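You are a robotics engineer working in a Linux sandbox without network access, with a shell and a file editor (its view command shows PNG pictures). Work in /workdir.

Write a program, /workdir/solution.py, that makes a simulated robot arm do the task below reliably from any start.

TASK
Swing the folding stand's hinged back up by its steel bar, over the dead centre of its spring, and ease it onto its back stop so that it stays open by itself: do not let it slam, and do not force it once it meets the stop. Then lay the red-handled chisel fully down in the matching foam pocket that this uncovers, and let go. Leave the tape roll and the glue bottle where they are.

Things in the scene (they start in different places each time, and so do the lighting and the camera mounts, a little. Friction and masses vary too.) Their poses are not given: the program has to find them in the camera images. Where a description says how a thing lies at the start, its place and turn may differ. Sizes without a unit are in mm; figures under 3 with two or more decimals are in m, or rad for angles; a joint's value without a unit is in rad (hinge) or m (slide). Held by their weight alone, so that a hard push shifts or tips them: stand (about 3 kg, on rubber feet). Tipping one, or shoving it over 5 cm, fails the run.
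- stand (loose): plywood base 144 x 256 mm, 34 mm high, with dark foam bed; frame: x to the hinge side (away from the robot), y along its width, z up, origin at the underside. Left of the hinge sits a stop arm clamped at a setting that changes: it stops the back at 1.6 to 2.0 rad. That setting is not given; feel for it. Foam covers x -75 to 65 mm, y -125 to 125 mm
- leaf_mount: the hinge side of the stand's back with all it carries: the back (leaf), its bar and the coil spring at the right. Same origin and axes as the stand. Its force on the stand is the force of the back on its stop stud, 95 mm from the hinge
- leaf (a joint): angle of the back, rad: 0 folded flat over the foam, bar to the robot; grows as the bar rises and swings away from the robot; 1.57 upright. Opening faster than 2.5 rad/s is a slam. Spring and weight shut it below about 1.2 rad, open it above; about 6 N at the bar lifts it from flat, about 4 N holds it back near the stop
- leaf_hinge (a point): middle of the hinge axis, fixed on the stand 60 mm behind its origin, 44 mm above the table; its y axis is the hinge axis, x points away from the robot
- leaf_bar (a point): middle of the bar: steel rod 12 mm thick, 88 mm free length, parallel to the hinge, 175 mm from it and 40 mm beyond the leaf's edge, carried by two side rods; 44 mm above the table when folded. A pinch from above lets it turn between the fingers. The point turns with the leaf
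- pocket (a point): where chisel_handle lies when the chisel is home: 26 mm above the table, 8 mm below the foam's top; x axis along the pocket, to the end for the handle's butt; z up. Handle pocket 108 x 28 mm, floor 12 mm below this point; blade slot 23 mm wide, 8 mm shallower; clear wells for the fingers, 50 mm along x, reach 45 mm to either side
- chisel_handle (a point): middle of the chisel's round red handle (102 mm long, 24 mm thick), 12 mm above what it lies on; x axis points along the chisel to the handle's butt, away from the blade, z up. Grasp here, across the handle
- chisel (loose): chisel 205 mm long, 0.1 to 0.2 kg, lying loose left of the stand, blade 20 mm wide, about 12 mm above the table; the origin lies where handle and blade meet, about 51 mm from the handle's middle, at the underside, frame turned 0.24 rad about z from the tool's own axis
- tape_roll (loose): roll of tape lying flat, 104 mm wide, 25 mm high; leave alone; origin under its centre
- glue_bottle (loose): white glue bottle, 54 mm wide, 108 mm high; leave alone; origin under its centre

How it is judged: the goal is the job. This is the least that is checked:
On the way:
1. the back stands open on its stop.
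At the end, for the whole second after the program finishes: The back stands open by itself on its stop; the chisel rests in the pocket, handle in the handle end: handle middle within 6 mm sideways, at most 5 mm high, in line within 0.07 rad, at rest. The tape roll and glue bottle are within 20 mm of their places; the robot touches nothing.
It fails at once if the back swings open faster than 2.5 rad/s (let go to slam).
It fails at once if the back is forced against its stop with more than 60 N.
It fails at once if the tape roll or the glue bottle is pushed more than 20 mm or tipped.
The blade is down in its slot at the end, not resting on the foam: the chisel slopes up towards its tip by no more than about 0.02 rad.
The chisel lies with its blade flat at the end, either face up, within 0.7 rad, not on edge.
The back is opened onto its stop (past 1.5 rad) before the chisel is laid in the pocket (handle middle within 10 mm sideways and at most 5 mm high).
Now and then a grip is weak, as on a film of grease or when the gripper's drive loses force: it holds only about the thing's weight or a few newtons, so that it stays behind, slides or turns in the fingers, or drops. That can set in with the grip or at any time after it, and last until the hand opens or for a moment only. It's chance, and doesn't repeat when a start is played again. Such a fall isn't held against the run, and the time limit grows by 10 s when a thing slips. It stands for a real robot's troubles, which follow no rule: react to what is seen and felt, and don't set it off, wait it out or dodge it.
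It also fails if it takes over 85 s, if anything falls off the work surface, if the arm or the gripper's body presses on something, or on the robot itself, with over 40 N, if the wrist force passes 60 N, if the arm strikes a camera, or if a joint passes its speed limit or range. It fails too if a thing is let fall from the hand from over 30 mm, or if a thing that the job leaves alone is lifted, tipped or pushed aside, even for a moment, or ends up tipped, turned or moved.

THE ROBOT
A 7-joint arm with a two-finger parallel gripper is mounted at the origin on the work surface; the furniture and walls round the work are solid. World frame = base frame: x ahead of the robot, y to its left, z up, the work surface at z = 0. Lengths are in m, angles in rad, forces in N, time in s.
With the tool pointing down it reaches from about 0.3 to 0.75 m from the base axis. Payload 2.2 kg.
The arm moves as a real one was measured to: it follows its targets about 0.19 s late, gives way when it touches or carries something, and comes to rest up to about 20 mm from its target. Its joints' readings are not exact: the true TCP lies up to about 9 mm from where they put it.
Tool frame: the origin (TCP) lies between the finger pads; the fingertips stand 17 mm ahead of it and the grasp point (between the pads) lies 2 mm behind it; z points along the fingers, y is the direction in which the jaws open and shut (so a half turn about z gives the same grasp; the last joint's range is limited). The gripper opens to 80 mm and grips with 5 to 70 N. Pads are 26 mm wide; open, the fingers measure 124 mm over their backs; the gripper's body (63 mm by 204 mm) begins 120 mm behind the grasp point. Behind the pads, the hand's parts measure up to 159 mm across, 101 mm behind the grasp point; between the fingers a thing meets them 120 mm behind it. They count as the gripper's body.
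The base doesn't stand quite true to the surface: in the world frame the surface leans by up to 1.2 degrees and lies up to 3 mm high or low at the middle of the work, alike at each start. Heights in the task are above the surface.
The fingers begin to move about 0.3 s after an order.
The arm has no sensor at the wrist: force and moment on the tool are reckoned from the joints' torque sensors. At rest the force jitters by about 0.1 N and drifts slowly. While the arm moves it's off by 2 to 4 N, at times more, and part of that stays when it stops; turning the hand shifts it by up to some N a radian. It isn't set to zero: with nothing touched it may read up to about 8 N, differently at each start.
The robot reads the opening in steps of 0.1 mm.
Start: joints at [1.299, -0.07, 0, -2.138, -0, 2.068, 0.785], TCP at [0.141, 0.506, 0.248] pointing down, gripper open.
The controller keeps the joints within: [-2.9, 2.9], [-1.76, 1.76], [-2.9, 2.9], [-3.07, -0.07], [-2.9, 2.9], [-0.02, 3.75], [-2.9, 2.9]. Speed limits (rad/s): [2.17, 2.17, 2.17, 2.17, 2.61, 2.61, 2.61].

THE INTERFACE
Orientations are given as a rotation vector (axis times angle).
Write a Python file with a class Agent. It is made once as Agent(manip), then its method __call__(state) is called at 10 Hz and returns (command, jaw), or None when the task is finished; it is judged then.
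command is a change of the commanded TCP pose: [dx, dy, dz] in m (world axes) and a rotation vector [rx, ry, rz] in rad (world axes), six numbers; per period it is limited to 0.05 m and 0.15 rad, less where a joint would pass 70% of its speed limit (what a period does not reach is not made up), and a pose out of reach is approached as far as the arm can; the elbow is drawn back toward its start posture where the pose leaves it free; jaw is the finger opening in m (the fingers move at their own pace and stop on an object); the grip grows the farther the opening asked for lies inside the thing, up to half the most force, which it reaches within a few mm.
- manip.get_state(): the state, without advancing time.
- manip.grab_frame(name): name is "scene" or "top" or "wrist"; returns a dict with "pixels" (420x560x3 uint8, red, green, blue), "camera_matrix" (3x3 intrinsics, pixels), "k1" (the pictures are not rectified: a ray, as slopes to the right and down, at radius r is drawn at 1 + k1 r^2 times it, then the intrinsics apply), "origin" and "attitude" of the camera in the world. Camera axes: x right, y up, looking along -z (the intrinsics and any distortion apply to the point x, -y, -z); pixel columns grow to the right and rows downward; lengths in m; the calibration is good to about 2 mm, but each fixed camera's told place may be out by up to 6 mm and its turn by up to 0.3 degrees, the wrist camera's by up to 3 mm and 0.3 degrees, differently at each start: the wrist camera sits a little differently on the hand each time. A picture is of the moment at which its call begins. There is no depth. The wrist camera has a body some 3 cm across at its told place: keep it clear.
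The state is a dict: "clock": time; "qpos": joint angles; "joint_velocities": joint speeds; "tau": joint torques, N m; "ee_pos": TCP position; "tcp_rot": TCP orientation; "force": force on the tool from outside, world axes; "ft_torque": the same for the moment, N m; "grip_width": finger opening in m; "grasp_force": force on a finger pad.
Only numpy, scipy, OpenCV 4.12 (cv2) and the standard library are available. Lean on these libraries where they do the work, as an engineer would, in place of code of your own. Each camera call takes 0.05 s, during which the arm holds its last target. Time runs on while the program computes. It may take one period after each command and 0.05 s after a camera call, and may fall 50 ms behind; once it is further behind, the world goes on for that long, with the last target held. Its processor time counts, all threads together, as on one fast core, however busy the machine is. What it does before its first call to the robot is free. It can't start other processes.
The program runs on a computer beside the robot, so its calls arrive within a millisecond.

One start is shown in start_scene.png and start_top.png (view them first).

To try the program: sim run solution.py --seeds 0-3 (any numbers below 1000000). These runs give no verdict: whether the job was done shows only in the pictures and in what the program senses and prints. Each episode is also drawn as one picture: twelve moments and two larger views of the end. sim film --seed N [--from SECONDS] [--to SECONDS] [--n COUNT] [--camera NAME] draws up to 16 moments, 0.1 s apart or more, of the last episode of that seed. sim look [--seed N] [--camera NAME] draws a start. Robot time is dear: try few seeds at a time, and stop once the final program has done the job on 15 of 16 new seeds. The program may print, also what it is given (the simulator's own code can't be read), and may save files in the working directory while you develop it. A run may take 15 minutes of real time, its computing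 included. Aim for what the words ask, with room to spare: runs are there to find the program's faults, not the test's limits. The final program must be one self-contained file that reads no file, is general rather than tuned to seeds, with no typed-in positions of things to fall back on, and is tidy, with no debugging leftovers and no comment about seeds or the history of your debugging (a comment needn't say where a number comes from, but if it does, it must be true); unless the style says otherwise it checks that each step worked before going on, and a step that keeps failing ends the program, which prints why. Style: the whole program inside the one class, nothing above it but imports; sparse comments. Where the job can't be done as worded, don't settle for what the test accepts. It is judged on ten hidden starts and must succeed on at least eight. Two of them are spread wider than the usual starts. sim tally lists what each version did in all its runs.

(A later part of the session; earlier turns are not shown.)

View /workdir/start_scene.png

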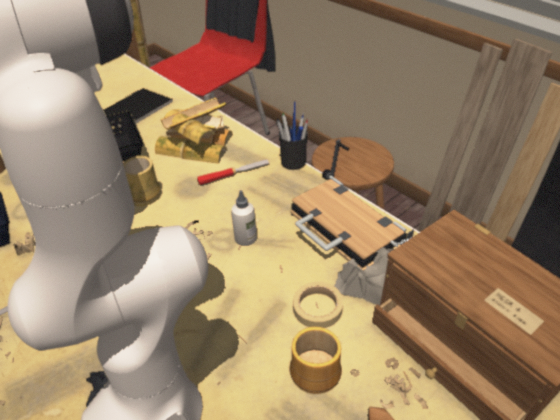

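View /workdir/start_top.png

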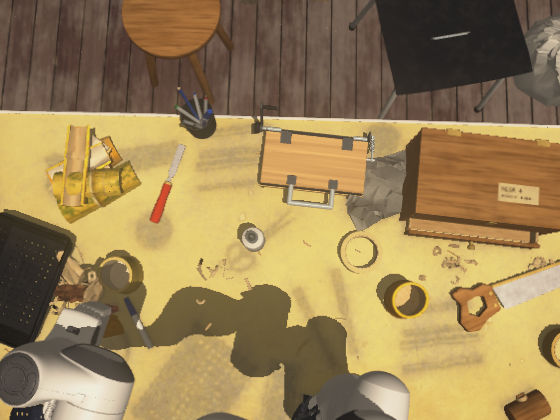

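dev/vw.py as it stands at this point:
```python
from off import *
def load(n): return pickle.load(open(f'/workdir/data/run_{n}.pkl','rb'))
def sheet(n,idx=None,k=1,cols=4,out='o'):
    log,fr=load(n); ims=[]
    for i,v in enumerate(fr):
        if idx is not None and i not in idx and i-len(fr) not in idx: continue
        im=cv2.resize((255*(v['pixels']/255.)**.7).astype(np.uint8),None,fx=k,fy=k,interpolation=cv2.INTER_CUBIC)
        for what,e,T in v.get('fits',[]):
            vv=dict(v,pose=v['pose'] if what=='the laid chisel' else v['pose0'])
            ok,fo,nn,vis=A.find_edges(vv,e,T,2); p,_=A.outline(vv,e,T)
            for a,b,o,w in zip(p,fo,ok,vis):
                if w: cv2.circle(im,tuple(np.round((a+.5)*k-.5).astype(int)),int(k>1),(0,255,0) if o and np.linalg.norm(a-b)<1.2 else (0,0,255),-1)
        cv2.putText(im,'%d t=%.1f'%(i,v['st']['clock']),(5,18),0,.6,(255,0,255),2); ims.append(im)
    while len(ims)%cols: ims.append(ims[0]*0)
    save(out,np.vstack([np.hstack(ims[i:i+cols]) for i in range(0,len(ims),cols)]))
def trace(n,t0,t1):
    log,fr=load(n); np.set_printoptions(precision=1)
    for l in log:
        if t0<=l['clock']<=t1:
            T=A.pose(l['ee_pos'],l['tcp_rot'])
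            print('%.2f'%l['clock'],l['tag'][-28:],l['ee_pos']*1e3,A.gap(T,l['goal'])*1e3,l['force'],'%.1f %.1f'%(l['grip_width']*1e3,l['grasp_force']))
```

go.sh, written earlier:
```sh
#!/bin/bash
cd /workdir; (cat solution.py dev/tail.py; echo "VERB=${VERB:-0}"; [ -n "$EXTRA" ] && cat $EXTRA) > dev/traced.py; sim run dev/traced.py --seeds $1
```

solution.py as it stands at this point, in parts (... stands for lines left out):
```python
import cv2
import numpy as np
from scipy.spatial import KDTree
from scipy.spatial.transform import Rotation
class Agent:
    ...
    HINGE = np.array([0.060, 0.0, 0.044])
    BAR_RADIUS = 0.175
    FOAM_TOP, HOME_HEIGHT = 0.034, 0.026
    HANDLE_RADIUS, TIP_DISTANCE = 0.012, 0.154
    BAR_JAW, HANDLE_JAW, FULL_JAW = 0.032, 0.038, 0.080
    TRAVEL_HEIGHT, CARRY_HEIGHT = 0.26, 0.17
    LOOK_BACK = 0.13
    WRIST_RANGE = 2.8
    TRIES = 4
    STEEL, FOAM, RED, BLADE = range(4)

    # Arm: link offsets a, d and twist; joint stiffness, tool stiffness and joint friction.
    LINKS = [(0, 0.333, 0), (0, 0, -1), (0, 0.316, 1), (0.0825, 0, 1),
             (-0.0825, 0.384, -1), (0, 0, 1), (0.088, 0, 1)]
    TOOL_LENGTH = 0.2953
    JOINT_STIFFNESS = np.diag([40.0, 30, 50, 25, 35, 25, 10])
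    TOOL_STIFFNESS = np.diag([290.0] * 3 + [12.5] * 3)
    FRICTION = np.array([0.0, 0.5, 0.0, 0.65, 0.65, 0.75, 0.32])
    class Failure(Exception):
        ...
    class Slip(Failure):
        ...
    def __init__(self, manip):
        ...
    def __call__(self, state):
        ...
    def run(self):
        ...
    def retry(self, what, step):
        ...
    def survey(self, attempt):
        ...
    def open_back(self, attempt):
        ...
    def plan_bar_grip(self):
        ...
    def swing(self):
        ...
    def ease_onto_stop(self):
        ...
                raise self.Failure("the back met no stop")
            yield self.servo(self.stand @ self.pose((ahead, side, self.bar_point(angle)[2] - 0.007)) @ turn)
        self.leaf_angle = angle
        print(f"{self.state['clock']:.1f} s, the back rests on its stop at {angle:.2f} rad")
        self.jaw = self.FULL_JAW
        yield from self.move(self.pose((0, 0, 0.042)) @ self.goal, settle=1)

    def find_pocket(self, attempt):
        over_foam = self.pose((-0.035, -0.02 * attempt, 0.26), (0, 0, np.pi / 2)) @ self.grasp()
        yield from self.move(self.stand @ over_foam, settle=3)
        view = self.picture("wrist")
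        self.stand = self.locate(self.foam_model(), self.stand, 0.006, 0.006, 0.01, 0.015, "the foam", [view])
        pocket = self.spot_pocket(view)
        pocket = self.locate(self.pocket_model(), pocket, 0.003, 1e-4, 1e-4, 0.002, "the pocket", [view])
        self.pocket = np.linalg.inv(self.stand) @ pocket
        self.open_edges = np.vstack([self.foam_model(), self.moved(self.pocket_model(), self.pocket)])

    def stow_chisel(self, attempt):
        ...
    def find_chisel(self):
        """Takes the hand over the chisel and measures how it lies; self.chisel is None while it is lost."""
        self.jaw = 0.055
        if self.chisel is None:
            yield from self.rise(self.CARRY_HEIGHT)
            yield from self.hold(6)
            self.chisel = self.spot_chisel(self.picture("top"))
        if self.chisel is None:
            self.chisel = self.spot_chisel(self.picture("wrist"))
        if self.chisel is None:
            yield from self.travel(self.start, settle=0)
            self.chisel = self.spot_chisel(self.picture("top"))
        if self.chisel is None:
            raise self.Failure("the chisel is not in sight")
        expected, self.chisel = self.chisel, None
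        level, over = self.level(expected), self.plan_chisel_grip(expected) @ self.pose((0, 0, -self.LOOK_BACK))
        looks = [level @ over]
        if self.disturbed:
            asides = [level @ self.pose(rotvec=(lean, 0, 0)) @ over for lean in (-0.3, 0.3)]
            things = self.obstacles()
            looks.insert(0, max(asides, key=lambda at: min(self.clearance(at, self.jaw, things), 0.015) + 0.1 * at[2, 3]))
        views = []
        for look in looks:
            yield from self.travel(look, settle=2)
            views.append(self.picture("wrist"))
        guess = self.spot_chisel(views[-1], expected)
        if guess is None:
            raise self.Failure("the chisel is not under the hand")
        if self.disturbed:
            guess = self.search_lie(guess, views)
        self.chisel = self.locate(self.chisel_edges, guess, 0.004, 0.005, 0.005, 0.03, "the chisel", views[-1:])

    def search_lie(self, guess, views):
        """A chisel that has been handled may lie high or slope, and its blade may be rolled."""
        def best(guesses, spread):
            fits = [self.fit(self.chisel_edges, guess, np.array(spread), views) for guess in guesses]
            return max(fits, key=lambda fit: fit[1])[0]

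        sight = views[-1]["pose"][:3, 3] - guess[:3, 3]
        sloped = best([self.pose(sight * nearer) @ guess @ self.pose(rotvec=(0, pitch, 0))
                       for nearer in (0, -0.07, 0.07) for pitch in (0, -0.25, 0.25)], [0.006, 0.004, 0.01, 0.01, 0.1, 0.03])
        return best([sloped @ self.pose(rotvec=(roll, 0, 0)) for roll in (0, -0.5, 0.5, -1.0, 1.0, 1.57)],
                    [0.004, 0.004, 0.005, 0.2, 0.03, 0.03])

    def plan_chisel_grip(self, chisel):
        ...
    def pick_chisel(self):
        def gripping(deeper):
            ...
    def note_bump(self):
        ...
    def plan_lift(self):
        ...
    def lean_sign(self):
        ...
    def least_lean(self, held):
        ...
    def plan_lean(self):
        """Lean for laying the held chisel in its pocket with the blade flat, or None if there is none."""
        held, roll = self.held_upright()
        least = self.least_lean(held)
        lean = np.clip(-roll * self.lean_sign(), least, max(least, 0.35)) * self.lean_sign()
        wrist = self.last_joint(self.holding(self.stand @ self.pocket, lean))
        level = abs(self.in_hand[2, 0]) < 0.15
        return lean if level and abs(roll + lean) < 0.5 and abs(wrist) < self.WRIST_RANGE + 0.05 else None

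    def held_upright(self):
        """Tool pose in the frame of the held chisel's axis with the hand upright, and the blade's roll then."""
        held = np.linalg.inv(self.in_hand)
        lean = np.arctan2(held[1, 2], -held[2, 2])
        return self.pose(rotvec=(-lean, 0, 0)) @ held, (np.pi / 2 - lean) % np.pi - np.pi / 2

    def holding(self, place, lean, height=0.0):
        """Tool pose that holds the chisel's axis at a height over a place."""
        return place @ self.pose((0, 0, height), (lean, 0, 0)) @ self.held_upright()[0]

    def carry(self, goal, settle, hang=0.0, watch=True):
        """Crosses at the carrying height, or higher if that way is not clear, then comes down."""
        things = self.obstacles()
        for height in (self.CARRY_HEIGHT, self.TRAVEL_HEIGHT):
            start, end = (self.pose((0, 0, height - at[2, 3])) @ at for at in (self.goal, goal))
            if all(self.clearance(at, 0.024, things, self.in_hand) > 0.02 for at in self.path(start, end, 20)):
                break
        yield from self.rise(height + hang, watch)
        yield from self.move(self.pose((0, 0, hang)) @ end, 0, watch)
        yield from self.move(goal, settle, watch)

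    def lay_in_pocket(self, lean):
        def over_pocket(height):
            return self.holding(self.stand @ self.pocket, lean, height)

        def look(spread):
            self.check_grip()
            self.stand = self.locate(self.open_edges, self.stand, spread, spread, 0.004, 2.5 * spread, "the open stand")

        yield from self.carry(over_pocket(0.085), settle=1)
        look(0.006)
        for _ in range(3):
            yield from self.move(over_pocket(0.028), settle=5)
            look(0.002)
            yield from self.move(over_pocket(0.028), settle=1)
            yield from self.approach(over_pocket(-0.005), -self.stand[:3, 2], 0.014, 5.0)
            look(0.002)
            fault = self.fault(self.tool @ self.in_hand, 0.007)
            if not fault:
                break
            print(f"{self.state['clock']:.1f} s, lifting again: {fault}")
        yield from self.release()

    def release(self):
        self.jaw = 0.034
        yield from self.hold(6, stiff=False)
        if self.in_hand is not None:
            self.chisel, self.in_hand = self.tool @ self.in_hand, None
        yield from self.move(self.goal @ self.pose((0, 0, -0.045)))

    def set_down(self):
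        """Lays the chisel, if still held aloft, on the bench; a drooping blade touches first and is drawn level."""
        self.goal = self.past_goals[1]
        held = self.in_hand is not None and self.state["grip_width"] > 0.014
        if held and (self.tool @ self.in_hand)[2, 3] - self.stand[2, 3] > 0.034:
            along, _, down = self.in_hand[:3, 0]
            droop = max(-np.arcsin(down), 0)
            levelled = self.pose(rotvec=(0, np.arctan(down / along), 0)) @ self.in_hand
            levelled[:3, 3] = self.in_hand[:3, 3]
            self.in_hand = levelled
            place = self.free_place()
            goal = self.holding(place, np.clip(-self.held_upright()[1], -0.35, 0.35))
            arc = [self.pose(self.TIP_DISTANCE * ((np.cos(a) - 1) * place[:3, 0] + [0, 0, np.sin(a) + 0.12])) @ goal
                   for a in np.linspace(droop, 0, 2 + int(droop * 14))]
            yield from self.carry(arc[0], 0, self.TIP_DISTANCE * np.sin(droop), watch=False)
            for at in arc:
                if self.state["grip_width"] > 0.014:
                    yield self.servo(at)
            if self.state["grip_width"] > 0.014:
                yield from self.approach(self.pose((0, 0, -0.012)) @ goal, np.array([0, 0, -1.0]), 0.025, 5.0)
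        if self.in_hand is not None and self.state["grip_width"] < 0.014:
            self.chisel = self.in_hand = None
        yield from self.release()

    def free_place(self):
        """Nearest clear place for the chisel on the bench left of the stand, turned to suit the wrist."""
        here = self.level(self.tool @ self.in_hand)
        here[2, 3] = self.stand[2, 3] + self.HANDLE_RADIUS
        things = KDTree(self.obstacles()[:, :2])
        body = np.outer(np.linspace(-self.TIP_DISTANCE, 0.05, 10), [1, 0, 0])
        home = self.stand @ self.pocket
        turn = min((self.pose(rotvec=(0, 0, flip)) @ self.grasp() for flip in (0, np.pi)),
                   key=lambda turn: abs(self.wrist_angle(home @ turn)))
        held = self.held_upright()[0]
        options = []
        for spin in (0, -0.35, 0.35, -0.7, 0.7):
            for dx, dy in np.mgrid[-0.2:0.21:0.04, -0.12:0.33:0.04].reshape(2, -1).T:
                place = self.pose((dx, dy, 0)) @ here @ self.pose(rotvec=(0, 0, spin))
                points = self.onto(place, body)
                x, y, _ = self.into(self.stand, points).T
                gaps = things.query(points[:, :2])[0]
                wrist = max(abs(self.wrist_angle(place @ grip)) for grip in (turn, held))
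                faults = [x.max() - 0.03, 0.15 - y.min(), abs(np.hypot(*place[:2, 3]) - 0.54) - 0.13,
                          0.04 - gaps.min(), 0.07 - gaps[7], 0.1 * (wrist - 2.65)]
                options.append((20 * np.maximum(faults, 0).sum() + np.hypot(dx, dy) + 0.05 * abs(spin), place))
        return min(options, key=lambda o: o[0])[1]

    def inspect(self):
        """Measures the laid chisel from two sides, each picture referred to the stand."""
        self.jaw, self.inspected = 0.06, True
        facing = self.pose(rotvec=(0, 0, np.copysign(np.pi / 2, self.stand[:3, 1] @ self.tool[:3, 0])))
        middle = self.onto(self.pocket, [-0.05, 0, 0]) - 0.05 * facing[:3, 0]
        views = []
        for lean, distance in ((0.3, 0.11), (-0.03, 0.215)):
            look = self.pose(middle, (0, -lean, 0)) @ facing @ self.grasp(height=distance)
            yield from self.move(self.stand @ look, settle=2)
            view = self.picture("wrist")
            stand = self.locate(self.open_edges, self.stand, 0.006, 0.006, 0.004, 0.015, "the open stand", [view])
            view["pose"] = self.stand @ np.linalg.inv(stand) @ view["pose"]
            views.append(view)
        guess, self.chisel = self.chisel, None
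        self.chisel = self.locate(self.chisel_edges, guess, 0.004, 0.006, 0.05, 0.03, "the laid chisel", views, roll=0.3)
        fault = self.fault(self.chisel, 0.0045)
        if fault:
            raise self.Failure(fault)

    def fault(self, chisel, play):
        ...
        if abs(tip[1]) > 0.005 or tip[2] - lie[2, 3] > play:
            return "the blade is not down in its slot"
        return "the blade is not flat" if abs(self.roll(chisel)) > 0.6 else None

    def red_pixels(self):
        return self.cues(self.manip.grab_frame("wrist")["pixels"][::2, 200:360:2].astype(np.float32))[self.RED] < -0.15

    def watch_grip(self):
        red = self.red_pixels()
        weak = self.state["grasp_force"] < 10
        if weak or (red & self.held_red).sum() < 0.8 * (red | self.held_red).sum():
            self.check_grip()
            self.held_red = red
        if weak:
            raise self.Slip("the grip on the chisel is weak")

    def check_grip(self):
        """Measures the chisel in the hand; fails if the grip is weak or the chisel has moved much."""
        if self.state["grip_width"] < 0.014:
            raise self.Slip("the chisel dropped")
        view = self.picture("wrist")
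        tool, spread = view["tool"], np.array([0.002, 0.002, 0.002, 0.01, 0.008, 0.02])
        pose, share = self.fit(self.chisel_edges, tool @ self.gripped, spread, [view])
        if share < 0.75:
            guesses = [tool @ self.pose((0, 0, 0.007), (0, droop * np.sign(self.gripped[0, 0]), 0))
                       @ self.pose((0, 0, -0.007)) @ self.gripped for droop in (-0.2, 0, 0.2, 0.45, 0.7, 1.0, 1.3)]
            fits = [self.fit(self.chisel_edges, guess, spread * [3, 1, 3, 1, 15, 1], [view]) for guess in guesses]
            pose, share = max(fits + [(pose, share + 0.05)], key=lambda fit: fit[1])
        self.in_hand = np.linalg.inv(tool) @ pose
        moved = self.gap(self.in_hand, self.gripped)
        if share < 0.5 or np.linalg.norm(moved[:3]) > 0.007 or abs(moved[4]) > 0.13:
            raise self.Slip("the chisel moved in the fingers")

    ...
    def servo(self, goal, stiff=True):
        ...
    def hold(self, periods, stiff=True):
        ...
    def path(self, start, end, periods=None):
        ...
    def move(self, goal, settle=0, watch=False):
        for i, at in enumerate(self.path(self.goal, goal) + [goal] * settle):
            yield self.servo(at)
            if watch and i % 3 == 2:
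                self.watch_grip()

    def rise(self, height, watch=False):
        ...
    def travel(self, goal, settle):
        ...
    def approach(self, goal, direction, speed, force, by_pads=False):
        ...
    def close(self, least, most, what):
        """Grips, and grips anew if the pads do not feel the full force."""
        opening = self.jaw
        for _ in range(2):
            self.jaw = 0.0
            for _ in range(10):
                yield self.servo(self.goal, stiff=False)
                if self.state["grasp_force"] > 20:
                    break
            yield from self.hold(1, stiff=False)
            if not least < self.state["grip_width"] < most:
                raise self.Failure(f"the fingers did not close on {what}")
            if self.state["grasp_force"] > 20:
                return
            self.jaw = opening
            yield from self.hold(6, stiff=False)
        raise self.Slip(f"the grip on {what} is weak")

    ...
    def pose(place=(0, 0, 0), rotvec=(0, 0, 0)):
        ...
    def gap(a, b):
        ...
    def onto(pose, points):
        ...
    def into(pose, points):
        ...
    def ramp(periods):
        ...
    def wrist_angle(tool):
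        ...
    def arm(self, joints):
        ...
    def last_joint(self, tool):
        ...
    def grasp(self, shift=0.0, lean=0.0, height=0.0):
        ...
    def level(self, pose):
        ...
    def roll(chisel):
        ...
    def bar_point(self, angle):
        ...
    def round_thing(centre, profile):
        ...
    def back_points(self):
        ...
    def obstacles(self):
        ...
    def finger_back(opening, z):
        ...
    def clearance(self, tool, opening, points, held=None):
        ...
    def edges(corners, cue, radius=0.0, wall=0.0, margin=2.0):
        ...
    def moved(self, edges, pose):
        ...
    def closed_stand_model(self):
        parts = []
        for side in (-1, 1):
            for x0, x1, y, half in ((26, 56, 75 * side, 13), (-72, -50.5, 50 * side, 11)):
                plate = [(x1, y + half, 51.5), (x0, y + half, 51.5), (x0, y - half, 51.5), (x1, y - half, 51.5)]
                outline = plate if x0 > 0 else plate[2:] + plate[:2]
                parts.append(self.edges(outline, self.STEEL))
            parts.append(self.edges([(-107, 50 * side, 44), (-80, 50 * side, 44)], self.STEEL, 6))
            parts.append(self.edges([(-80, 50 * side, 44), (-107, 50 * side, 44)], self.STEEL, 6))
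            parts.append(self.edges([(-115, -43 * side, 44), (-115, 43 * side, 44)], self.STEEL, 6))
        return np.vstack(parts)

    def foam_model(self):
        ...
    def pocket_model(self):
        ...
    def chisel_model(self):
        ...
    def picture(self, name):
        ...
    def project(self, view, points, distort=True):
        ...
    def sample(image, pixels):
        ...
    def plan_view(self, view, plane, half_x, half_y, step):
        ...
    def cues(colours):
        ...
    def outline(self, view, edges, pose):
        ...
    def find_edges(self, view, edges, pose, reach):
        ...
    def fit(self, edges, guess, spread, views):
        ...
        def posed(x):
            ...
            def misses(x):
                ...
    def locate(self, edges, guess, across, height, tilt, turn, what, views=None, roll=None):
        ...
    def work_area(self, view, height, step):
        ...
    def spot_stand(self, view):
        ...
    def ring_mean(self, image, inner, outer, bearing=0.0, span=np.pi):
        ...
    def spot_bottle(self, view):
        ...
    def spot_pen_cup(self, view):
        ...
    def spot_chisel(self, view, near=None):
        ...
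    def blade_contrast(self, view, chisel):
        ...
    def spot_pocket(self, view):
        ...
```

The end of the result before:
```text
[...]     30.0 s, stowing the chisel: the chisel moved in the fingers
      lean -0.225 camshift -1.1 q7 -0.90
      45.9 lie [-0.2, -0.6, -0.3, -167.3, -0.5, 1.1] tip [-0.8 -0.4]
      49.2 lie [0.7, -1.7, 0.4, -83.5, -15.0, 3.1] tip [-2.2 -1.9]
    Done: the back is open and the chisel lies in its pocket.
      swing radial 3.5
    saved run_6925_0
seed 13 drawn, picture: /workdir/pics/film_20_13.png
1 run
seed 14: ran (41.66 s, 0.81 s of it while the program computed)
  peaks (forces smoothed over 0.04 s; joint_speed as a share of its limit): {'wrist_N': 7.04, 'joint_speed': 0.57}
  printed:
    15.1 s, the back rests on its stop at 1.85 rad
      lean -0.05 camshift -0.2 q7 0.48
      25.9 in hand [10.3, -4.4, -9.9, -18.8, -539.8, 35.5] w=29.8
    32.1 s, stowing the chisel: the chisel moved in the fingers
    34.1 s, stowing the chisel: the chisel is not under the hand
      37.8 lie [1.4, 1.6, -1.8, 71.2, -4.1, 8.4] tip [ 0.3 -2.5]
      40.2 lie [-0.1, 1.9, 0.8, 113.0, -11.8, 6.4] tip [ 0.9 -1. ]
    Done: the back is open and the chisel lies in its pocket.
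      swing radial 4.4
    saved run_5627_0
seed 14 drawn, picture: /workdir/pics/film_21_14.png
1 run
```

```bash
cd /workdir/dev; python3 -c "
from vw import *
sheet('5627_0',range(6,18))
sheet('8454_0',[0,1,2,4,9,10,11,12,13,14,15,16],out='o2')
trace('8454_0',28,31)
"; cd ..; sim film --seed 14 --from 24.5 --to 34 --n 16 --camera scene;  sim film --seed 13 --from 24 --to 31 --n 16 --camera scene
```

View /workdir/data/o.png

View /workdir/data/o2.png

```text
28.01 stow_chisel/pick_chisel/move [497.  438.7  23.8] [ 0.7  0.8 -1.7  1.2 -2.6  0.6] [ 1.6  3.7 -0.8] 38.0 0.0
28.11 stow_chisel/pick_chisel/move [497.3 438.6  24.1] [ 1.   0.7 -1.4  0.7 -3.5  0.4] [ 1.5  2.7 -0.2] 38.0 0.0
28.21 tow_chisel/pick_chisel/close [497.2 438.5  24.1] [ 0.9  0.6 -1.4  1.5 -2.1 -1.8] [1.1 3.2 0.3] 38.0 0.0
28.31 tow_chisel/pick_chisel/close [497.1 438.3  24.1] [ 0.8  0.4 -1.4  2.6 -0.4 -2.8] [1.3 3.2 0.1] 38.0 0.0
28.41 tow_chisel/pick_chisel/close [497.3 438.1  24.1] [ 1.   0.2 -1.4  2.6 -0.4 -3.3] [ 1.4  3.1 -0.3] 38.0 0.0
28.51 tow_chisel/pick_chisel/close [497.4 437.9  24. ] [ 1.2  0.  -1.5  2.1 -0.8 -3.2] [ 1.4  3.3 -0.2] 38.0 0.0
28.61 tow_chisel/pick_chisel/close [497.4 437.9  24. ] [ 1.1  0.1 -1.5  1.7 -1.1 -3.2] [1.8 3.4 0.1] 31.8 0.0
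28.71 tow_chisel/pick_chisel/close [497.3 438.   24. ] [ 1.   0.1 -1.5  1.5 -1.2 -3.3] [ 1.8  2.8 -0.7] 22.3 1.1
28.81 hisel/pick_chisel/close/hold [497.3 438.   24. ] [ 1.   0.2 -1.5  1.3 -1.4 -3.7] [ 2.   3.3 -0.1] 20.1 35.0
28.91 stow_chisel/pick_chisel/move [497.3 438.   24. ] [ 1.   0.2 -5.9  1.2 -1.4 -4. ] [2.2 3.3 0.2] 19.0 35.6
29.06 stow_chisel/pick_chisel/move [497.3 438.   24. ] [  1.    0.1 -18.4   1.1  -1.5  -4.3] [2.4 3.5 0.4] 20.6 10.3
29.16 stow_chisel/pick_chisel/move [497.2 437.8  24.7] [  0.9  -0.1 -37.    0.5  -0.9  -0.3] [ 2.3  3.2 -1.8] 20.6 10.3
29.26 stow_chisel/pick_chisel/move [496.8 437.2  28.9] [  0.5  -0.7 -56.3  -1.    1.7   3. ] [ 3.1  4.5 -2.5] 20.6 10.3
29.41 stow_chisel/pick_chisel/move [497.  437.4  47.4] [  0.8  -0.5 -62.9  -0.2   3.9  -0.5] [ 1.8  4.1 -2.4] 10.0 0.0
29.51 stow_chisel/pick_chisel/move [497.5 438.1  65.3] [  1.2   0.2 -68.6   1.8   3.6  -3. ] [ 1.1  3.8 -1.6] 1.3 0.0
29.61 chisel/set_down/release/hold [498.3 438.7  87.4] [ 2.   0.8  2.2  1.3  2.6 -3.2] [ 2.3  3.4 -1.6] 0.5 0.0
29.76 chisel/set_down/release/hold [499.5 440.1 122.6] [ 3.3  2.2 37.4  1.3 -1.3 -1.8] [2.3 3.7 1.4] 0.5 0.0
29.86 chisel/set_down/release/hold [499.6 441.  127.1] [ 3.4  3.1 41.9  5.5 -6.8 -0.9] [3.2 5.1 2.1] 0.5 0.0
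29.96 chisel/set_down/release/hold [496.3 438.6 111. ] [ 0.   0.7 25.8 -0.6  0.1 -0.3] [1.7 2.6 0. ] 0.5 0.0
30.06 chisel/set_down/release/hold [494.  436.5  94. ] [-2.3 -1.3  8.8 -7.4  8.2 -0.3] [ 2.2  3.6 -3. ] 6.6 0.0
30.16 chisel/set_down/release/hold [493.6 435.8  85.1] [ -2.7  -2.1  -0.1 -10.6  11.8  -0.8] [ 1.6  3.9 -2.5] 16.1 0.0
30.26 chisel/set_down/release/move [493.8 435.6  83.4] [ -2.5  -2.3  -6.1 -11.   11.9  -1.2] [ 0.5  4.6 -1.8] 26.1 0.0
30.36 chisel/set_down/release/move [494.3 436.   83.6] [ -2.2  -2.1 -17.2  -9.7  10.2  -1.2] [ 0.5  4.1 -1.9] 32.8 0.0
30.46 chisel/set_down/release/move [496.3 437.8  84.7] [ -0.5  -0.4 -29.9  -3.7   3.6  -0.7] [ 1.4  4.3 -2.1] 33.9 0.0
30.56 chisel/set_down/release/move [497.6 438.7  89.2] [  0.6   0.4 -36.7  -0.1  -0.8   0.3] [ 0.5  2.8 -1.7] 34.0 0.0
30.66 chisel/set_down/release/move [498.8 439.5  99.5] [  1.8   1.1 -30.7   1.2  -1.6   0.1] [ 1.8  5.3 -2. ] 34.0 0.0
30.76 chisel/find_chisel/rise/move [499.8 440.3 113.4] [  2.8   1.9 -20.6   2.5  -1.6  -1.5] [ 1.1  3.1 -1.3] 34.0 0.0
30.86 chisel/find_chisel/rise/move [500.1 440.6 126. ] [  3.1   2.2 -18.    4.1  -2.9  -2.4] [2.3 4.3 0.4] 34.0 0.0
30.96 chisel/find_chisel/rise/move [499.5 440.2 133.7] [  2.5   1.8 -22.5   4.3  -4.1  -2. ] [ 1.7  4.4 -1.2] 34.0 0.0
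picture: /workdir/pics/part_2_14.png
picture: /workdir/pics/part_3_13.png
```

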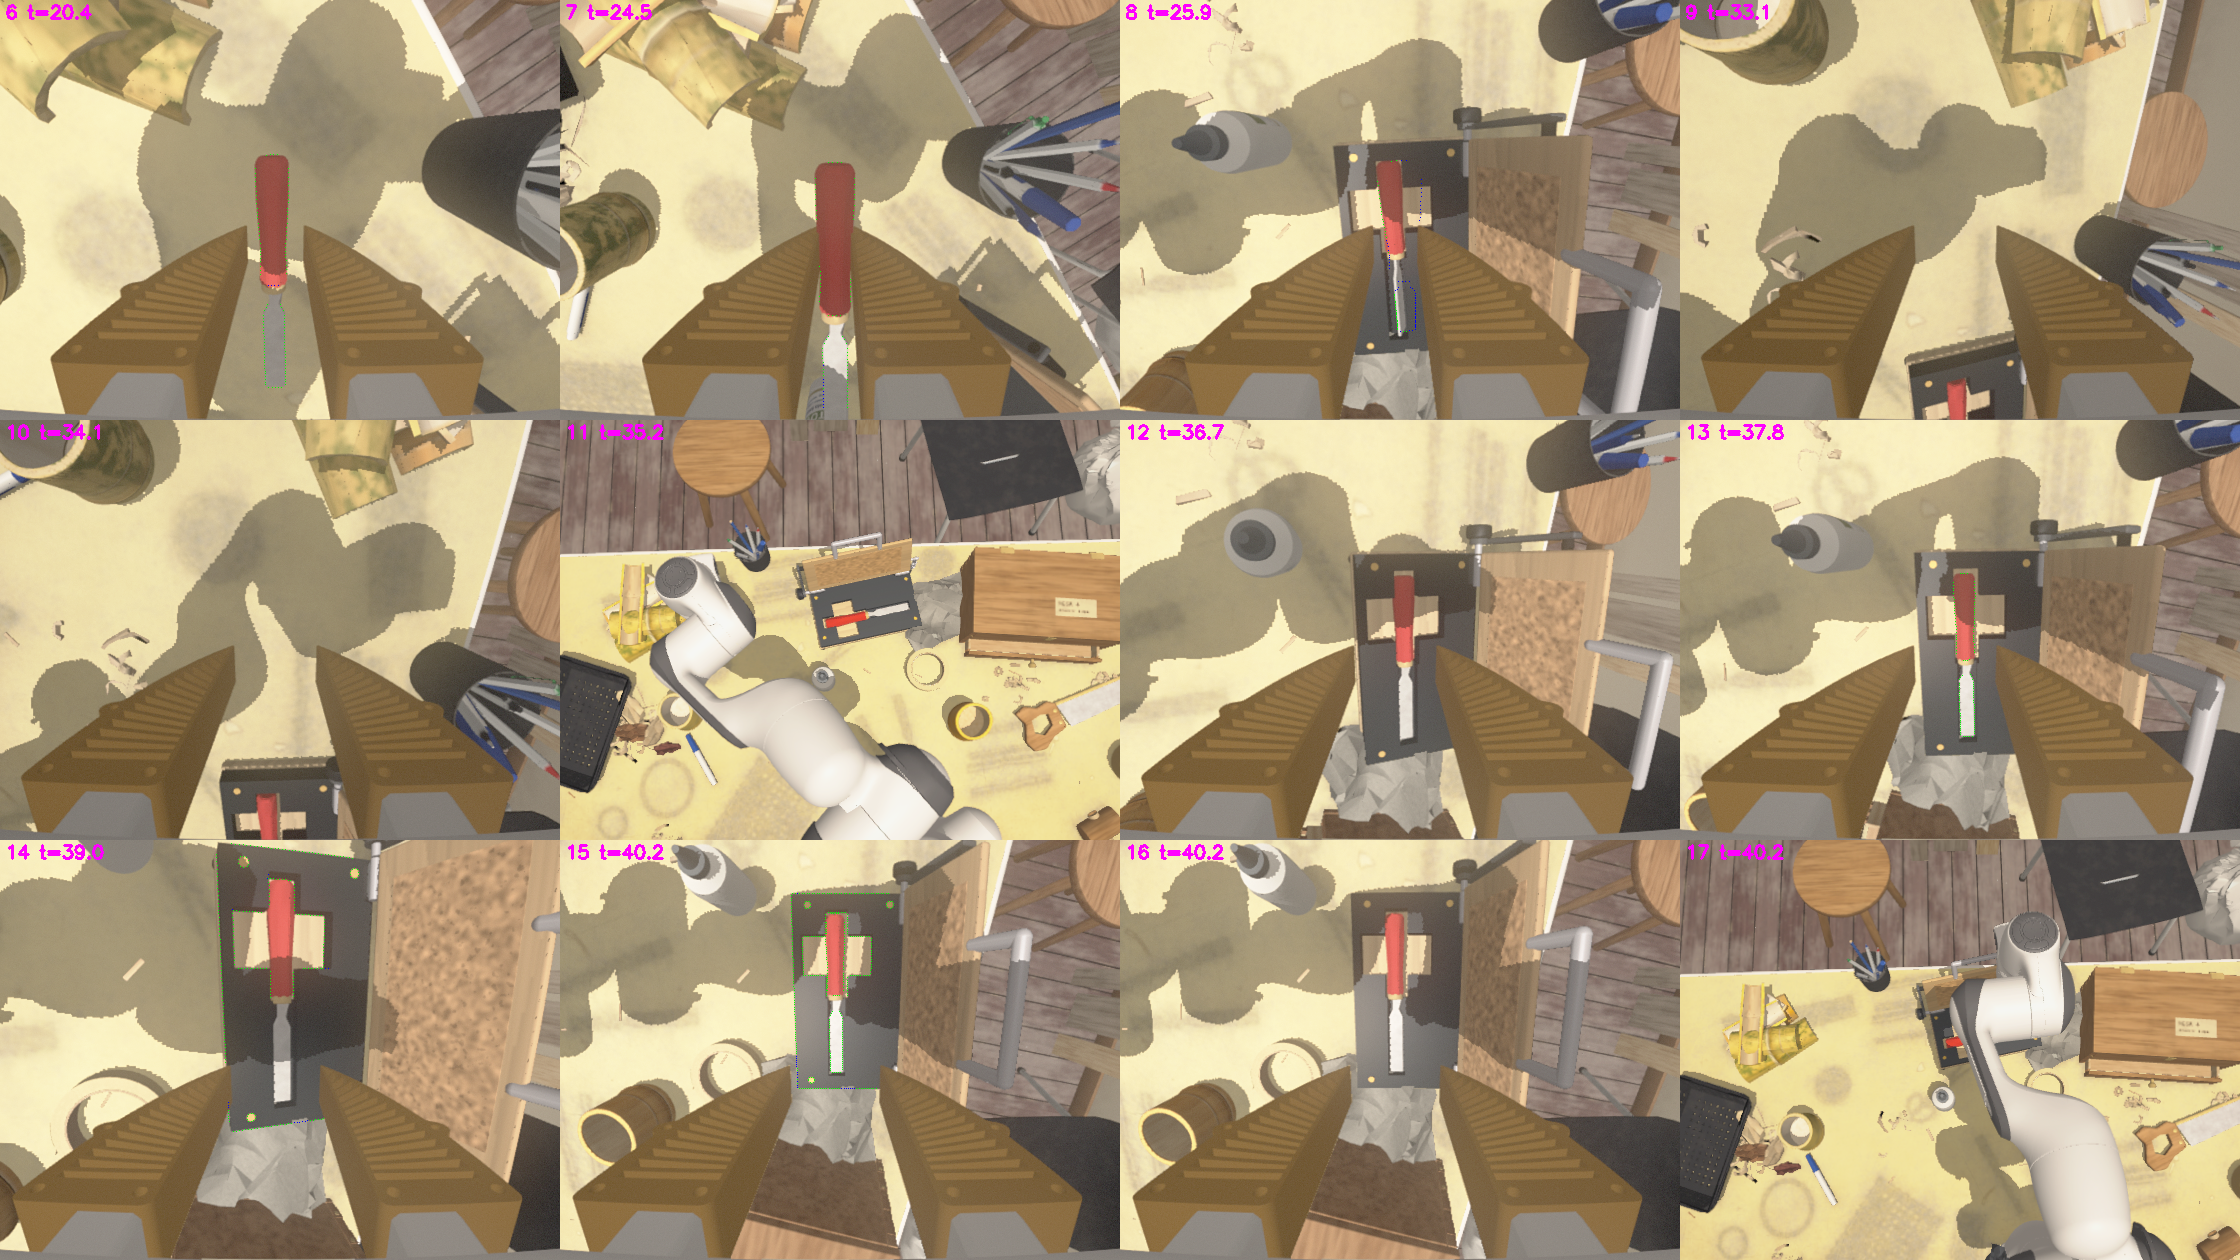

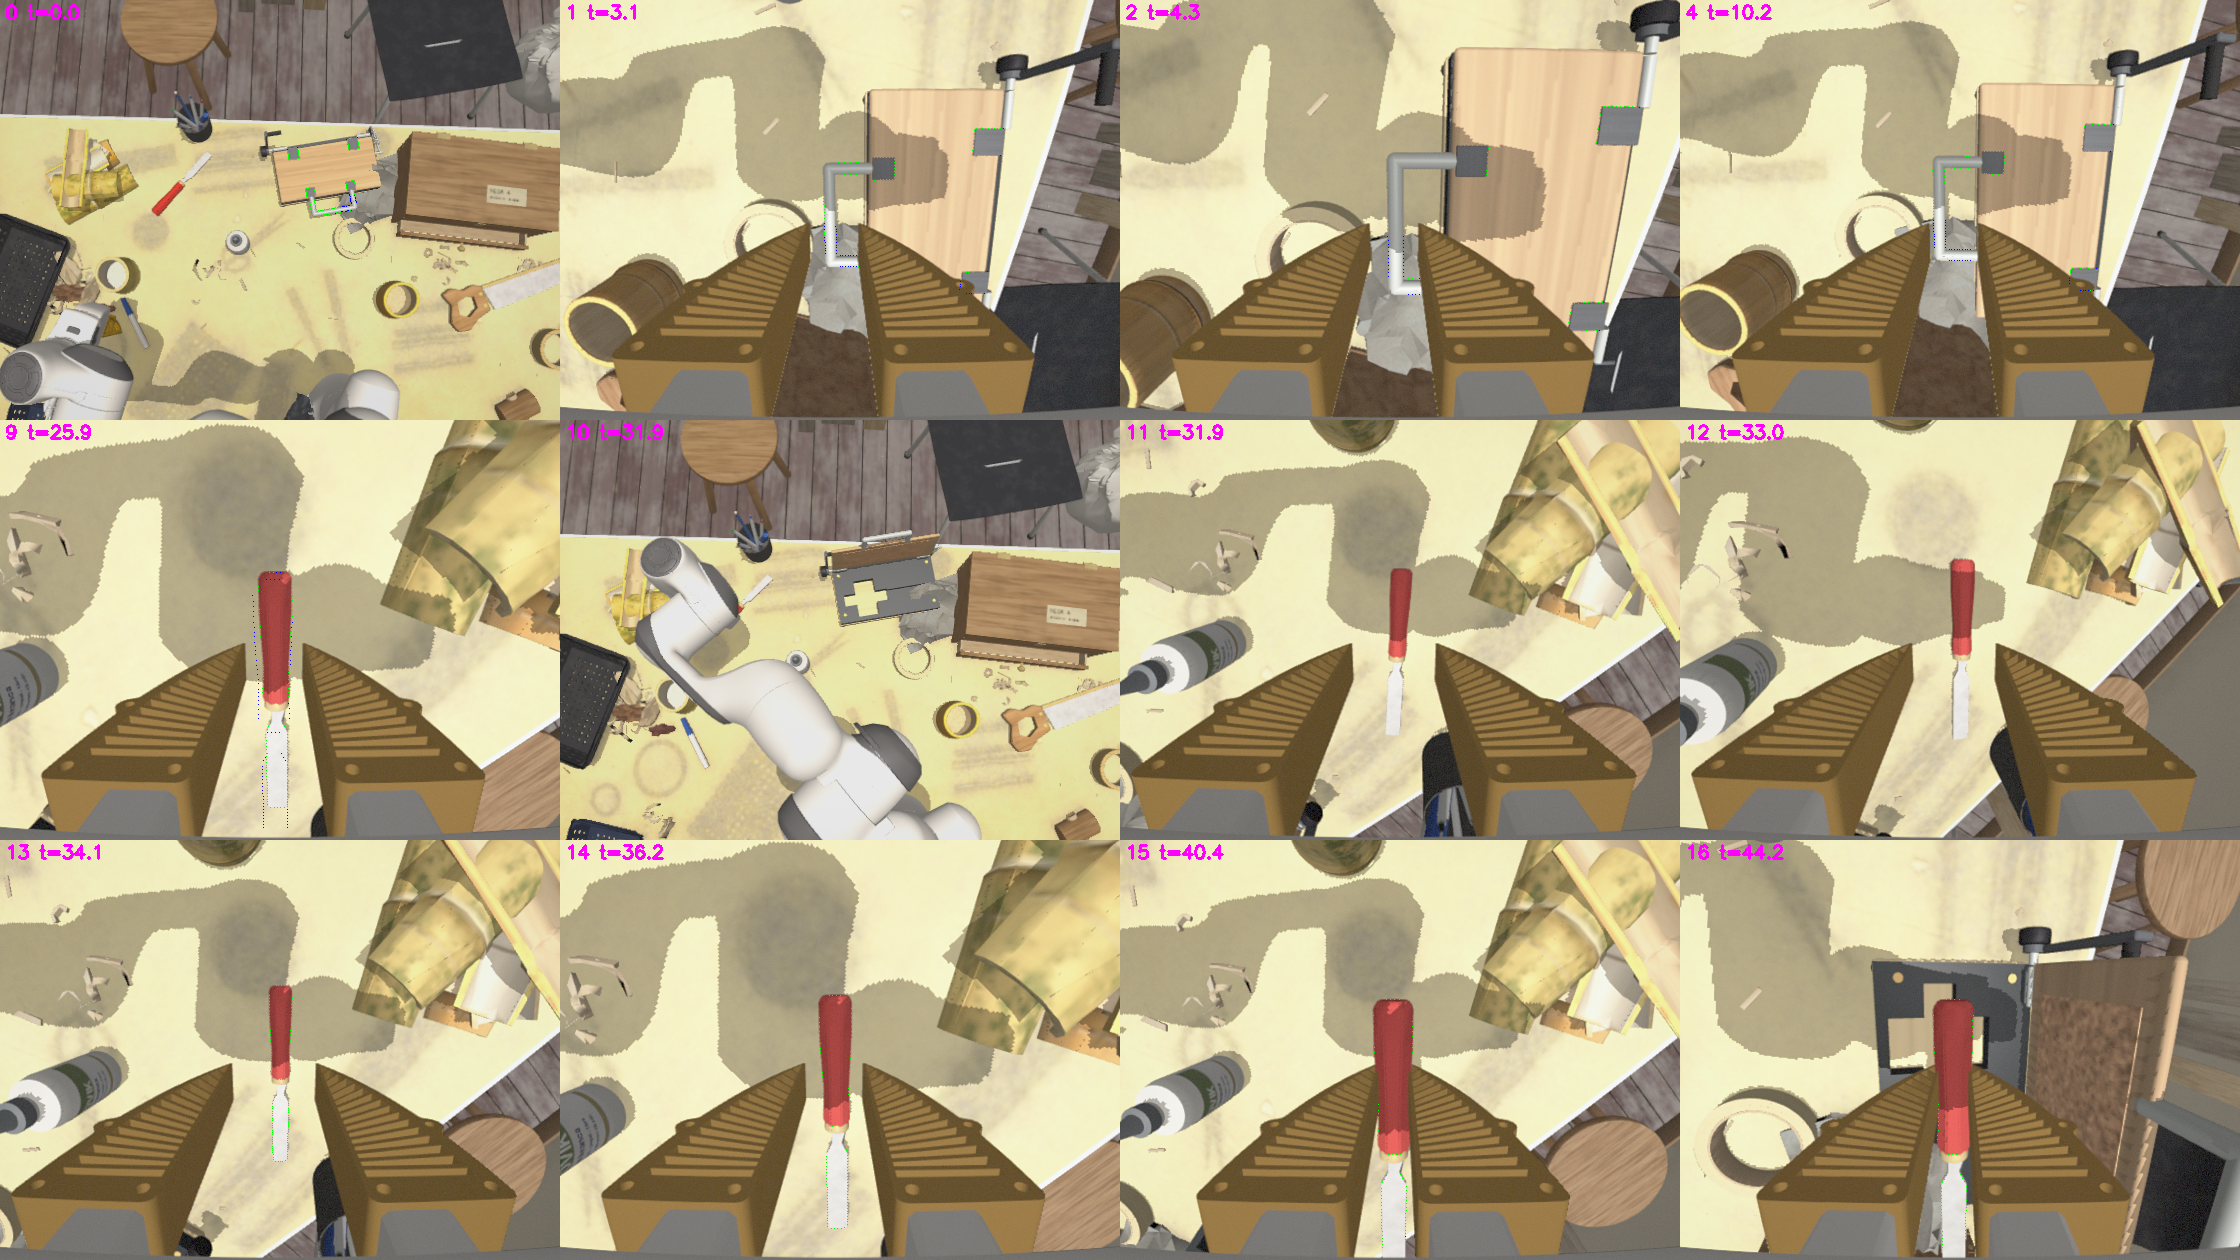

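```bash
cd /workdir/dev; export OMP_NUM_THREADS=1 OPENBLAS_NUM_THREADS=1; cat > t4.py <<'E'
from vw import *
import glob
for f in sorted(glob.glob('../data/run_*.pkl')):
    n=f[12:-4]; log,fr=load(n)
    if n in('2336_0','1153_0','2336_1','9083_0'): continue
    touch=sorted({l['tag'].split('/')[0]+'/'+l['tag'].split('/')[1] if '/' in l['tag'] else l['tag'] for l in log if 0<l['grasp_force']<9 and l['grip_width']>.03})
    e2=A.closed_edges.copy(); e2[e2[:,6]>0,8]=3
    a=[];b=[];h=[]
    for v in fr:
        for what,e,T in v.get('fits',[]):
            if what in('the stand','the folded stand','the held bar'):
                sp=np.array([.004,.004,.004,.005,.005,.01]); G=T@A.pose((.004,-.003,0))
                p,s=A.fit(A.closed_edges,G,sp,[v]);q,t=A.fit(e2,G,sp,[v]); a.append('%.2f/%.2f/%.1f'%(s,t,1e3*np.linalg.norm(A.onto(p,A.bar_point(0))-A.onto(q,A.bar_point(0)))))
            if what=='held': h.append('%.2f'%A.fit(A.chisel_edges,T,np.array([.002,.002,.002,.01,.008,.02]),[v])[1])
    print(n,*a,'|',*h,touch)
E
python3 t4.py
```

```text
0065_0 0.91/0.88/0.3 0.87/0.87/0.1 0.92/0.89/0.1 0.92/0.90/0.0 | 0.95 0.95 0.93 0.94 ['', 'stow_chisel/pick_chisel']
0864_0 0.87/0.89/0.7 0.90/0.89/0.1 0.90/0.88/0.1 0.90/0.89/0.1 | 0.94 0.96 0.95 0.94 ['', 'stow_chisel/lay_in_pocket', 'stow_chisel/pick_chisel']
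1153_1 0.91/0.88/0.1 0.91/0.91/0.4 0.93/0.93/0.1 0.94/0.93/0.1 | 0.81 0.91 0.80 0.92 0.93 ['', 'stow_chisel/pick_chisel']
2152_0 0.83/0.76/1.0 0.84/0.81/0.2 0.91/0.88/0.0 0.93/0.91/0.1 | 0.90 0.89 0.89 0.88 ['', 'stow_chisel/lay_in_pocket', 'stow_chisel/pick_chisel']
3760_0 0.85/0.79/0.2 0.90/0.89/0.2 0.94/0.90/0.1 0.93/0.92/0.1 | 0.76 0.88 0.87 0.89 ['', 'stow_chisel/lay_in_pocket', 'stow_chisel/pick_chisel']
5080_0 0.89/0.88/0.2 0.91/0.89/0.2 0.94/0.91/0.1 0.93/0.91/0.1 | 0.93 0.94 0.92 0.93 ['', 'stow_chisel/lay_in_pocket', 'stow_chisel/pick_chisel']
5627_0 0.91/0.85/0.8 0.91/0.85/0.2 0.95/0.85/0.0 0.93/0.94/0.0 | 0.82 0.41 ['', 'stow_chisel/pick_chisel', 'stow_chisel/set_down']
6775_0 0.90/0.88/0.4 0.85/0.83/0.2 0.91/0.89/0.2 0.90/0.88/0.1 | 0.91 0.92 0.90 0.89 ['', 'stow_chisel/pick_chisel']
6925_0 0.90/0.85/1.1 0.87/0.88/0.1 0.92/0.93/0.1 0.89/0.90/0.0 | 0.94 0.28 0.95 0.96 0.95 0.95 ['', 'stow_chisel/lay_in_pocket', 'stow_chisel/pick_chisel', 'stow_chisel/set_down']
7341_0 0.92/0.88/0.5 0.91/0.90/0.6 0.93/0.91/0.3 0.89/0.86/0.1 | 0.95 0.95 0.94 0.93 ['', 'stow_chisel/lay_in_pocket', 'stow_chisel/pick_chisel']
7784_0 0.93/0.89/1.0 0.86/0.82/0.4 0.92/0.89/0.1 0.88/0.86/0.0 | 0.94 0.95 0.94 0.95 ['', 'stow_chisel/pick_chisel']
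8454_0 0.74/0.81/0.3 0.68/0.82/0.1 0.76/0.87/0.1 0.90/0.90/0.0 0.65/0.82/0.4 0.76/0.87/0.1 0.92/0.91/0.0 | 0.29 0.92 0.95 0.94 0.79 ['', 'stow_chisel/lay_in_pocket', 'stow_chisel/pick_chisel']
8780_0 0.91/0.89/0.8 0.93/0.93/0.1 0.95/0.95/0.0 0.92/0.92/0.0 | 0.93 0.94 0.93 0.94 ['', 'stow_chisel/lay_in_pocket', 'stow_chisel/pick_chisel']
9738_0 0.81/0.80/0.4 0.83/0.80/0.1 0.83/0.84/0.2 0.90/0.91/0.1 | 0.92 0.92 0.95 0.78 ['', 'stow_chisel/lay_in_pocket', 'stow_chisel/pick_chisel']
```

```bash
cd /workdir; python3 - <<'E'
import re
s=open('solution.py').read()
def rep(a,b):
    global s
    assert a in s,a
    s=s.replace(a,b)
def between(a,b,new):
    global s
    i=s.index(a); j=s.index(b,i); s=s[:i]+new+s[j:]
rep("self.STEEL, 6)","self.BLADE, 6)")
s=s.replace("STEEL","WARM").replace("BLADE","STEEL")
rep("    WRIST_RANGE = 2.8\n","    WRIST_RANGE = 2.8\n    FIRM_GRIP = 25.0\n")
rep('self.state["grasp_force"] > 20','self.state["grasp_force"] > self.FIRM_GRIP')
between("        if self.chisel is None:\n            yield from self.rise(self.CARRY","        expected, self.chisel",'''        if self.chisel is None:
            yield from self.rise(self.CARRY_HEIGHT)
            yield from self.hold(6)
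            self.chisel = self.search_chisel()
        if self.chisel is None:
            yield from self.rise(self.TRAVEL_HEIGHT)
            yield from self.move(self.start, settle=1)
            self.chisel = self.search_chisel()
        if self.chisel is None:
            yield from self.move(self.over_foam(0), settle=1)
            self.chisel = self.search_chisel()
        if self.chisel is None:
            raise self.Failure("the chisel is not in sight")
''')
rep('''    def search_lie(''','''    def search_chisel(self):
        chisel = self.spot_chisel(self.picture("top"))
        return self.spot_chisel(self.picture("wrist")) if chisel is None else chisel

    def search_lie(''')
between("    def find_pocket",'        view = self.picture("wrist")','''    def over_foam(self, side):
        return self.stand @ self.pose((-0.035, side, self.TRAVEL_HEIGHT), (0, 0, np.pi / 2)) @ self.grasp()

    def find_pocket(self, attempt):
        yield from self.move(self.over_foam(-0.02 * attempt), settle=3)
''')
between("    def carry(","    def lay_in_pocket",'''    def carry(self, goal, settle=0, watch=False):
        """Crosses at the lowest height that is clear, then comes down."""
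        things = self.obstacles()
        lowest = max(self.goal[2, 3], goal[2, 3])
        for height in np.maximum([0, self.CARRY_HEIGHT, self.TRAVEL_HEIGHT, self.TRAVEL_HEIGHT + 0.1], lowest):
            start, end = (self.pose((0, 0, height - at[2, 3])) @ at for at in (self.goal, goal))
            if all(self.clearance(at, 0.024, things, self.in_hand) > 0.02 for at in self.path(start, end, 20)):
                break
        yield from self.rise(height, watch)
        yield from self.move(end, 0, watch)
        yield from self.move(goal, settle, watch)

''')
rep("self.carry(over_pocket(0.085), settle=1)","self.carry(over_pocket(0.085), settle=1, watch=True)")
between("    def set_down","    def free_place",'''    def set_down(self):
        """Lays the chisel, if still held aloft, on the bench; a drooping blade touches first and is drawn level."""
        self.goal = self.past_goals[1]
        if self.holds_chisel() and (self.tool @ self.in_hand)[2, 3] - self.stand[2, 3] > 0.034:
            hanging = self.in_hand
            along, _, down = hanging[:3, 0]
            droop = max(np.arctan2(-down, abs(along)), 0)
            levelled = self.pose(rotvec=(0, np.arctan2(down * np.sign(along), abs(along)), 0)) @ hanging
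            levelled[:3, 3] = hanging[:3, 3]
            place = self.free_place(levelled)
            goal = self.holding(levelled, place, np.clip(-self.held_upright(levelled)[1], -0.35, 0.35))
            arc = [self.pose(self.TIP_DISTANCE * ((np.cos(a) - 1) * place[:3, 0] + [0, 0, np.sin(a) + 0.12])) @ goal
                   for a in np.linspace(droop, 0, 2 + int(droop * 14))]
            yield from self.carry(arc[0])
            if self.holds_chisel():
                for at in arc:
                    yield self.servo(at)
                yield from self.approach(self.pose((0, 0, -0.012)) @ goal, -self.stand[:3, 2], 0.025, 6.0)
                self.in_hand = levelled
        if self.in_hand is not None and not self.holds_chisel():
            self.chisel = self.in_hand = None
        yield from self.release()

''')
rep('''    def free_place(self):''','''    def free_place(self, in_hand):''')
rep("here = self.level(self.tool @ self.in_hand)","here = self.level(self.tool @ in_hand)")
rep("        held = self.held_upright()[0]\n        options","        held = self.held_upright(in_hand)[0]\n        options")
rep("held, roll = self.held_upright()","held, roll = self.held_upright(self.in_hand)")
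rep("self.holding(self.stand @ self.pocket, lean","self.holding(self.in_hand, self.stand @ self.pocket, lean")
rep("def held_upright(self):","def held_upright(self, in_hand):"); rep("held = np.linalg.inv(self.in_hand)","held = np.linalg.inv(in_hand)")
rep("def holding(self, place,","def holding(self, in_hand, place,"); rep("@ self.held_upright()[0]","@ self.held_upright(in_hand)[0]")
between("    def watch_grip","    def check_grip",'''    def holds_chisel(self):
        return self.in_hand is not None and self.state["grip_width"] > 0.014

    def watch_grip(self, look):
        weak = self.state["grasp_force"] < self.FIRM_GRIP
        if weak or look:
            red = self.red_pixels()
            if weak or (red & self.held_red).sum() < 0.8 * (red | self.held_red).sum():
                self.check_grip()
                self.held_red = red
        if weak:
            raise self.Slip("the grip on the chisel is weak")

''')
rep('''            if watch and i % 3 == 2:
                self.watch_grip()''','''            if watch:
                self.watch_grip(look=i % 3 == 2)''')
rep('''fails if the grip is weak or the chisel has moved much."""
        if self.state["grip_width"] < 0.014:''','''fails if it has moved much."""
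        if not self.holds_chisel():''')
rep("share + 0.05","share + 0.1"); rep("if share < 0.5 or np","if share < 0.35 or np")
open('solution.py','w').write(s)
E
cat > dev/skew.py <<'E'

_Traced = Agent
class Agent(_Traced):
    """dev only: the first laying is aimed askew, so that the blade ends on the foam"""
    def holding(s,in_hand,place,lean,height=0.0):
        if not hasattr(s,'once'): place=place@s.pose(rotvec=(0,0,0.03))
        return super().holding(in_hand,place,lean,height)
    def inspect(s):
        s.once=True
        yield from super().inspect()
E
t(){ (echo "$2"; cat dev/weak.py) > /tmp/x.py; EXTRA=/tmp/x.py dev/go.sh $1; }
t 16 "TAG='lay_in_pocket/carry';DELAY=0.8;LAST=0.4;WIDTH=0.03;HIDE=0"
t 17 "TAG='lay_in_pocket/carry';DELAY=2.0;LAST=0.4;WIDTH=0.03;HIDE=0"
EXTRA=dev/skew.py dev/go.sh 18
dev/go.sh 44
```

```text
seed 16: ran (50.25 s, 1.05 s of it while the program computed)
  peaks (forces smoothed over 0.04 s; joint_speed as a share of its limit): {'wrist_N': 6.55, 'joint_speed': 0.69}
  printed:
    15.2 s, the back rests on its stop at 1.85 rad
      lean -0.05 camshift 1.1 q7 0.95
      25.9 in hand [3.1, -0.0, -15.2, 1.1, -146.5, -0.6] w=22.4
    28.7 s, stowing the chisel: the chisel moved in the fingers
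      lean -0.05 camshift 1.1 q7 0.04
      45.4 lie [-0.4, -1.0, -1.3, -43.9, -2.2, 2.2] tip [-1.4 -1.6]
      48.8 lie [0.6, -0.7, 1.1, -24.6, -17.5, 1.5] tip [-0.9 -1.6]
    Done: the back is open and the chisel lies in its pocket.
      swing radial 4.1
    saved run_7011_0
seed 16 drawn, picture: /workdir/pics/film_22_16.png
1 run
seed 17: ran (51.14 s, 1.29 s of it while the program computed)
  peaks (forces smoothed over 0.04 s; joint_speed as a share of its limit): {'wrist_N': 7.3, 'joint_speed': 0.5}
  printed:
    13.3 s, the back rests on its stop at 1.69 rad
      lean -0.2 camshift 0.9 q7 -1.29
      25.2 in hand [6.5, 1.6, -15.6, -0.0, -119.2, -15.3] w=22.4
    28.8 s, stowing the chisel: the chisel moved in the fingers
      32.5 lie [6.6, -1.3, -4.1, -81.4, -6.6, 1.9] tip [-1.6 -5.1]
      lean -0.17500000000000002 camshift 0.9 q7 -0.17
      39.8 in hand [5.5, -0.2, -6.8, 158.9, -127.8, -5.3] w=18.4
      41.1 in hand [5.6, -0.2, -6.8, 158.5, -127.0, -6.4] w=18.4
      44.3 in hand [5.6, -0.2, -6.3, 159.0, -151.0, -6.1] w=18.6
    45.4 s, stowing the chisel: the chisel moved in the fingers
      47.4 lie [-1.9, -2.5, -0.7, -70.9, -11.9, 0.2] tip [-2.5 -2.5]
      49.6 lie [-0.1, -0.3, 1.9, -27.6, -20.8, 3.8] tip [-0.9 -1.3]
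    Done: the back is open and the chisel lies in its pocket.
      swing radial 3.6
    saved run_4486_0
seed 17 drawn, picture: /workdir/pics/film_23_17.png
1 run
seed 18: ran (42.78 s, 0.48 s of it while the program computed)
  peaks (forces smoothed over 0.04 s; joint_speed as a share of its limit): {'wrist_N': 6.83, 'joint_speed': 0.46}
  printed:
    16.1 s, the back rests on its stop at 1.99 rad
      lean -0.002113859348525704 camshift 0.1 q7 -1.64
      33.7 lie [-0.6, -1.9, 5.1, -1.4, 0.3, 25.4] tip [-5.8  5.2]
    33.7 s, lifting again: the blade is not down in its slot
      37.9 lie [-0.3, 0.2, -0.8, 1.6, -2.2, 19.5] tip [-2.8 -1.2]
      41.3 lie [0.7, 0.3, 0.5, -161.7, -15.8, 16.6] tip [-2.2 -2. ]
    Done: the back is open and the chisel lies in its pocket.
      swing radial 3.4
    saved run_6735_0
seed 18 drawn, picture: /workdir/pics/film_24_18.png
1 run
seed 44: ran (38.03 s, 0.47 s of it while the program computed)
  peaks (forces smoothed over 0.04 s; joint_speed as a share of its limit): {'wrist_N': 6.97, 'joint_speed': 0.49}
  printed:
    13.7 s, the back rests on its stop at 1.66 rad
      lean -0.225 camshift 2.5 q7 -0.05
      29.1 the open stand [583.8, 106.0, 3.7, -6.6, 6.2, 249.6] 0.66
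      30.3 the open stand [583.0, 106.4, 6.1, -4.0, 5.7, 251.6] 0.71
      33.4 the open stand [582.6, 106.5, 6.6, -2.0, 5.7, 252.6] 0.75
      33.4 lie [0.2, -0.2, 0.2, -229.0, 2.3, -0.1] tip [-0.2  0.5]
      36.5 lie [-0.7, -2.2, 1.0, -116.0, -26.3, 3.9] tip [-2.8 -3.1]
    Done: the back is open and the chisel lies in its pocket.
      swing radial 3.7
    saved run_8221_0
seed 44 drawn, picture: /workdir/pics/film_25_44.png
1 run
```

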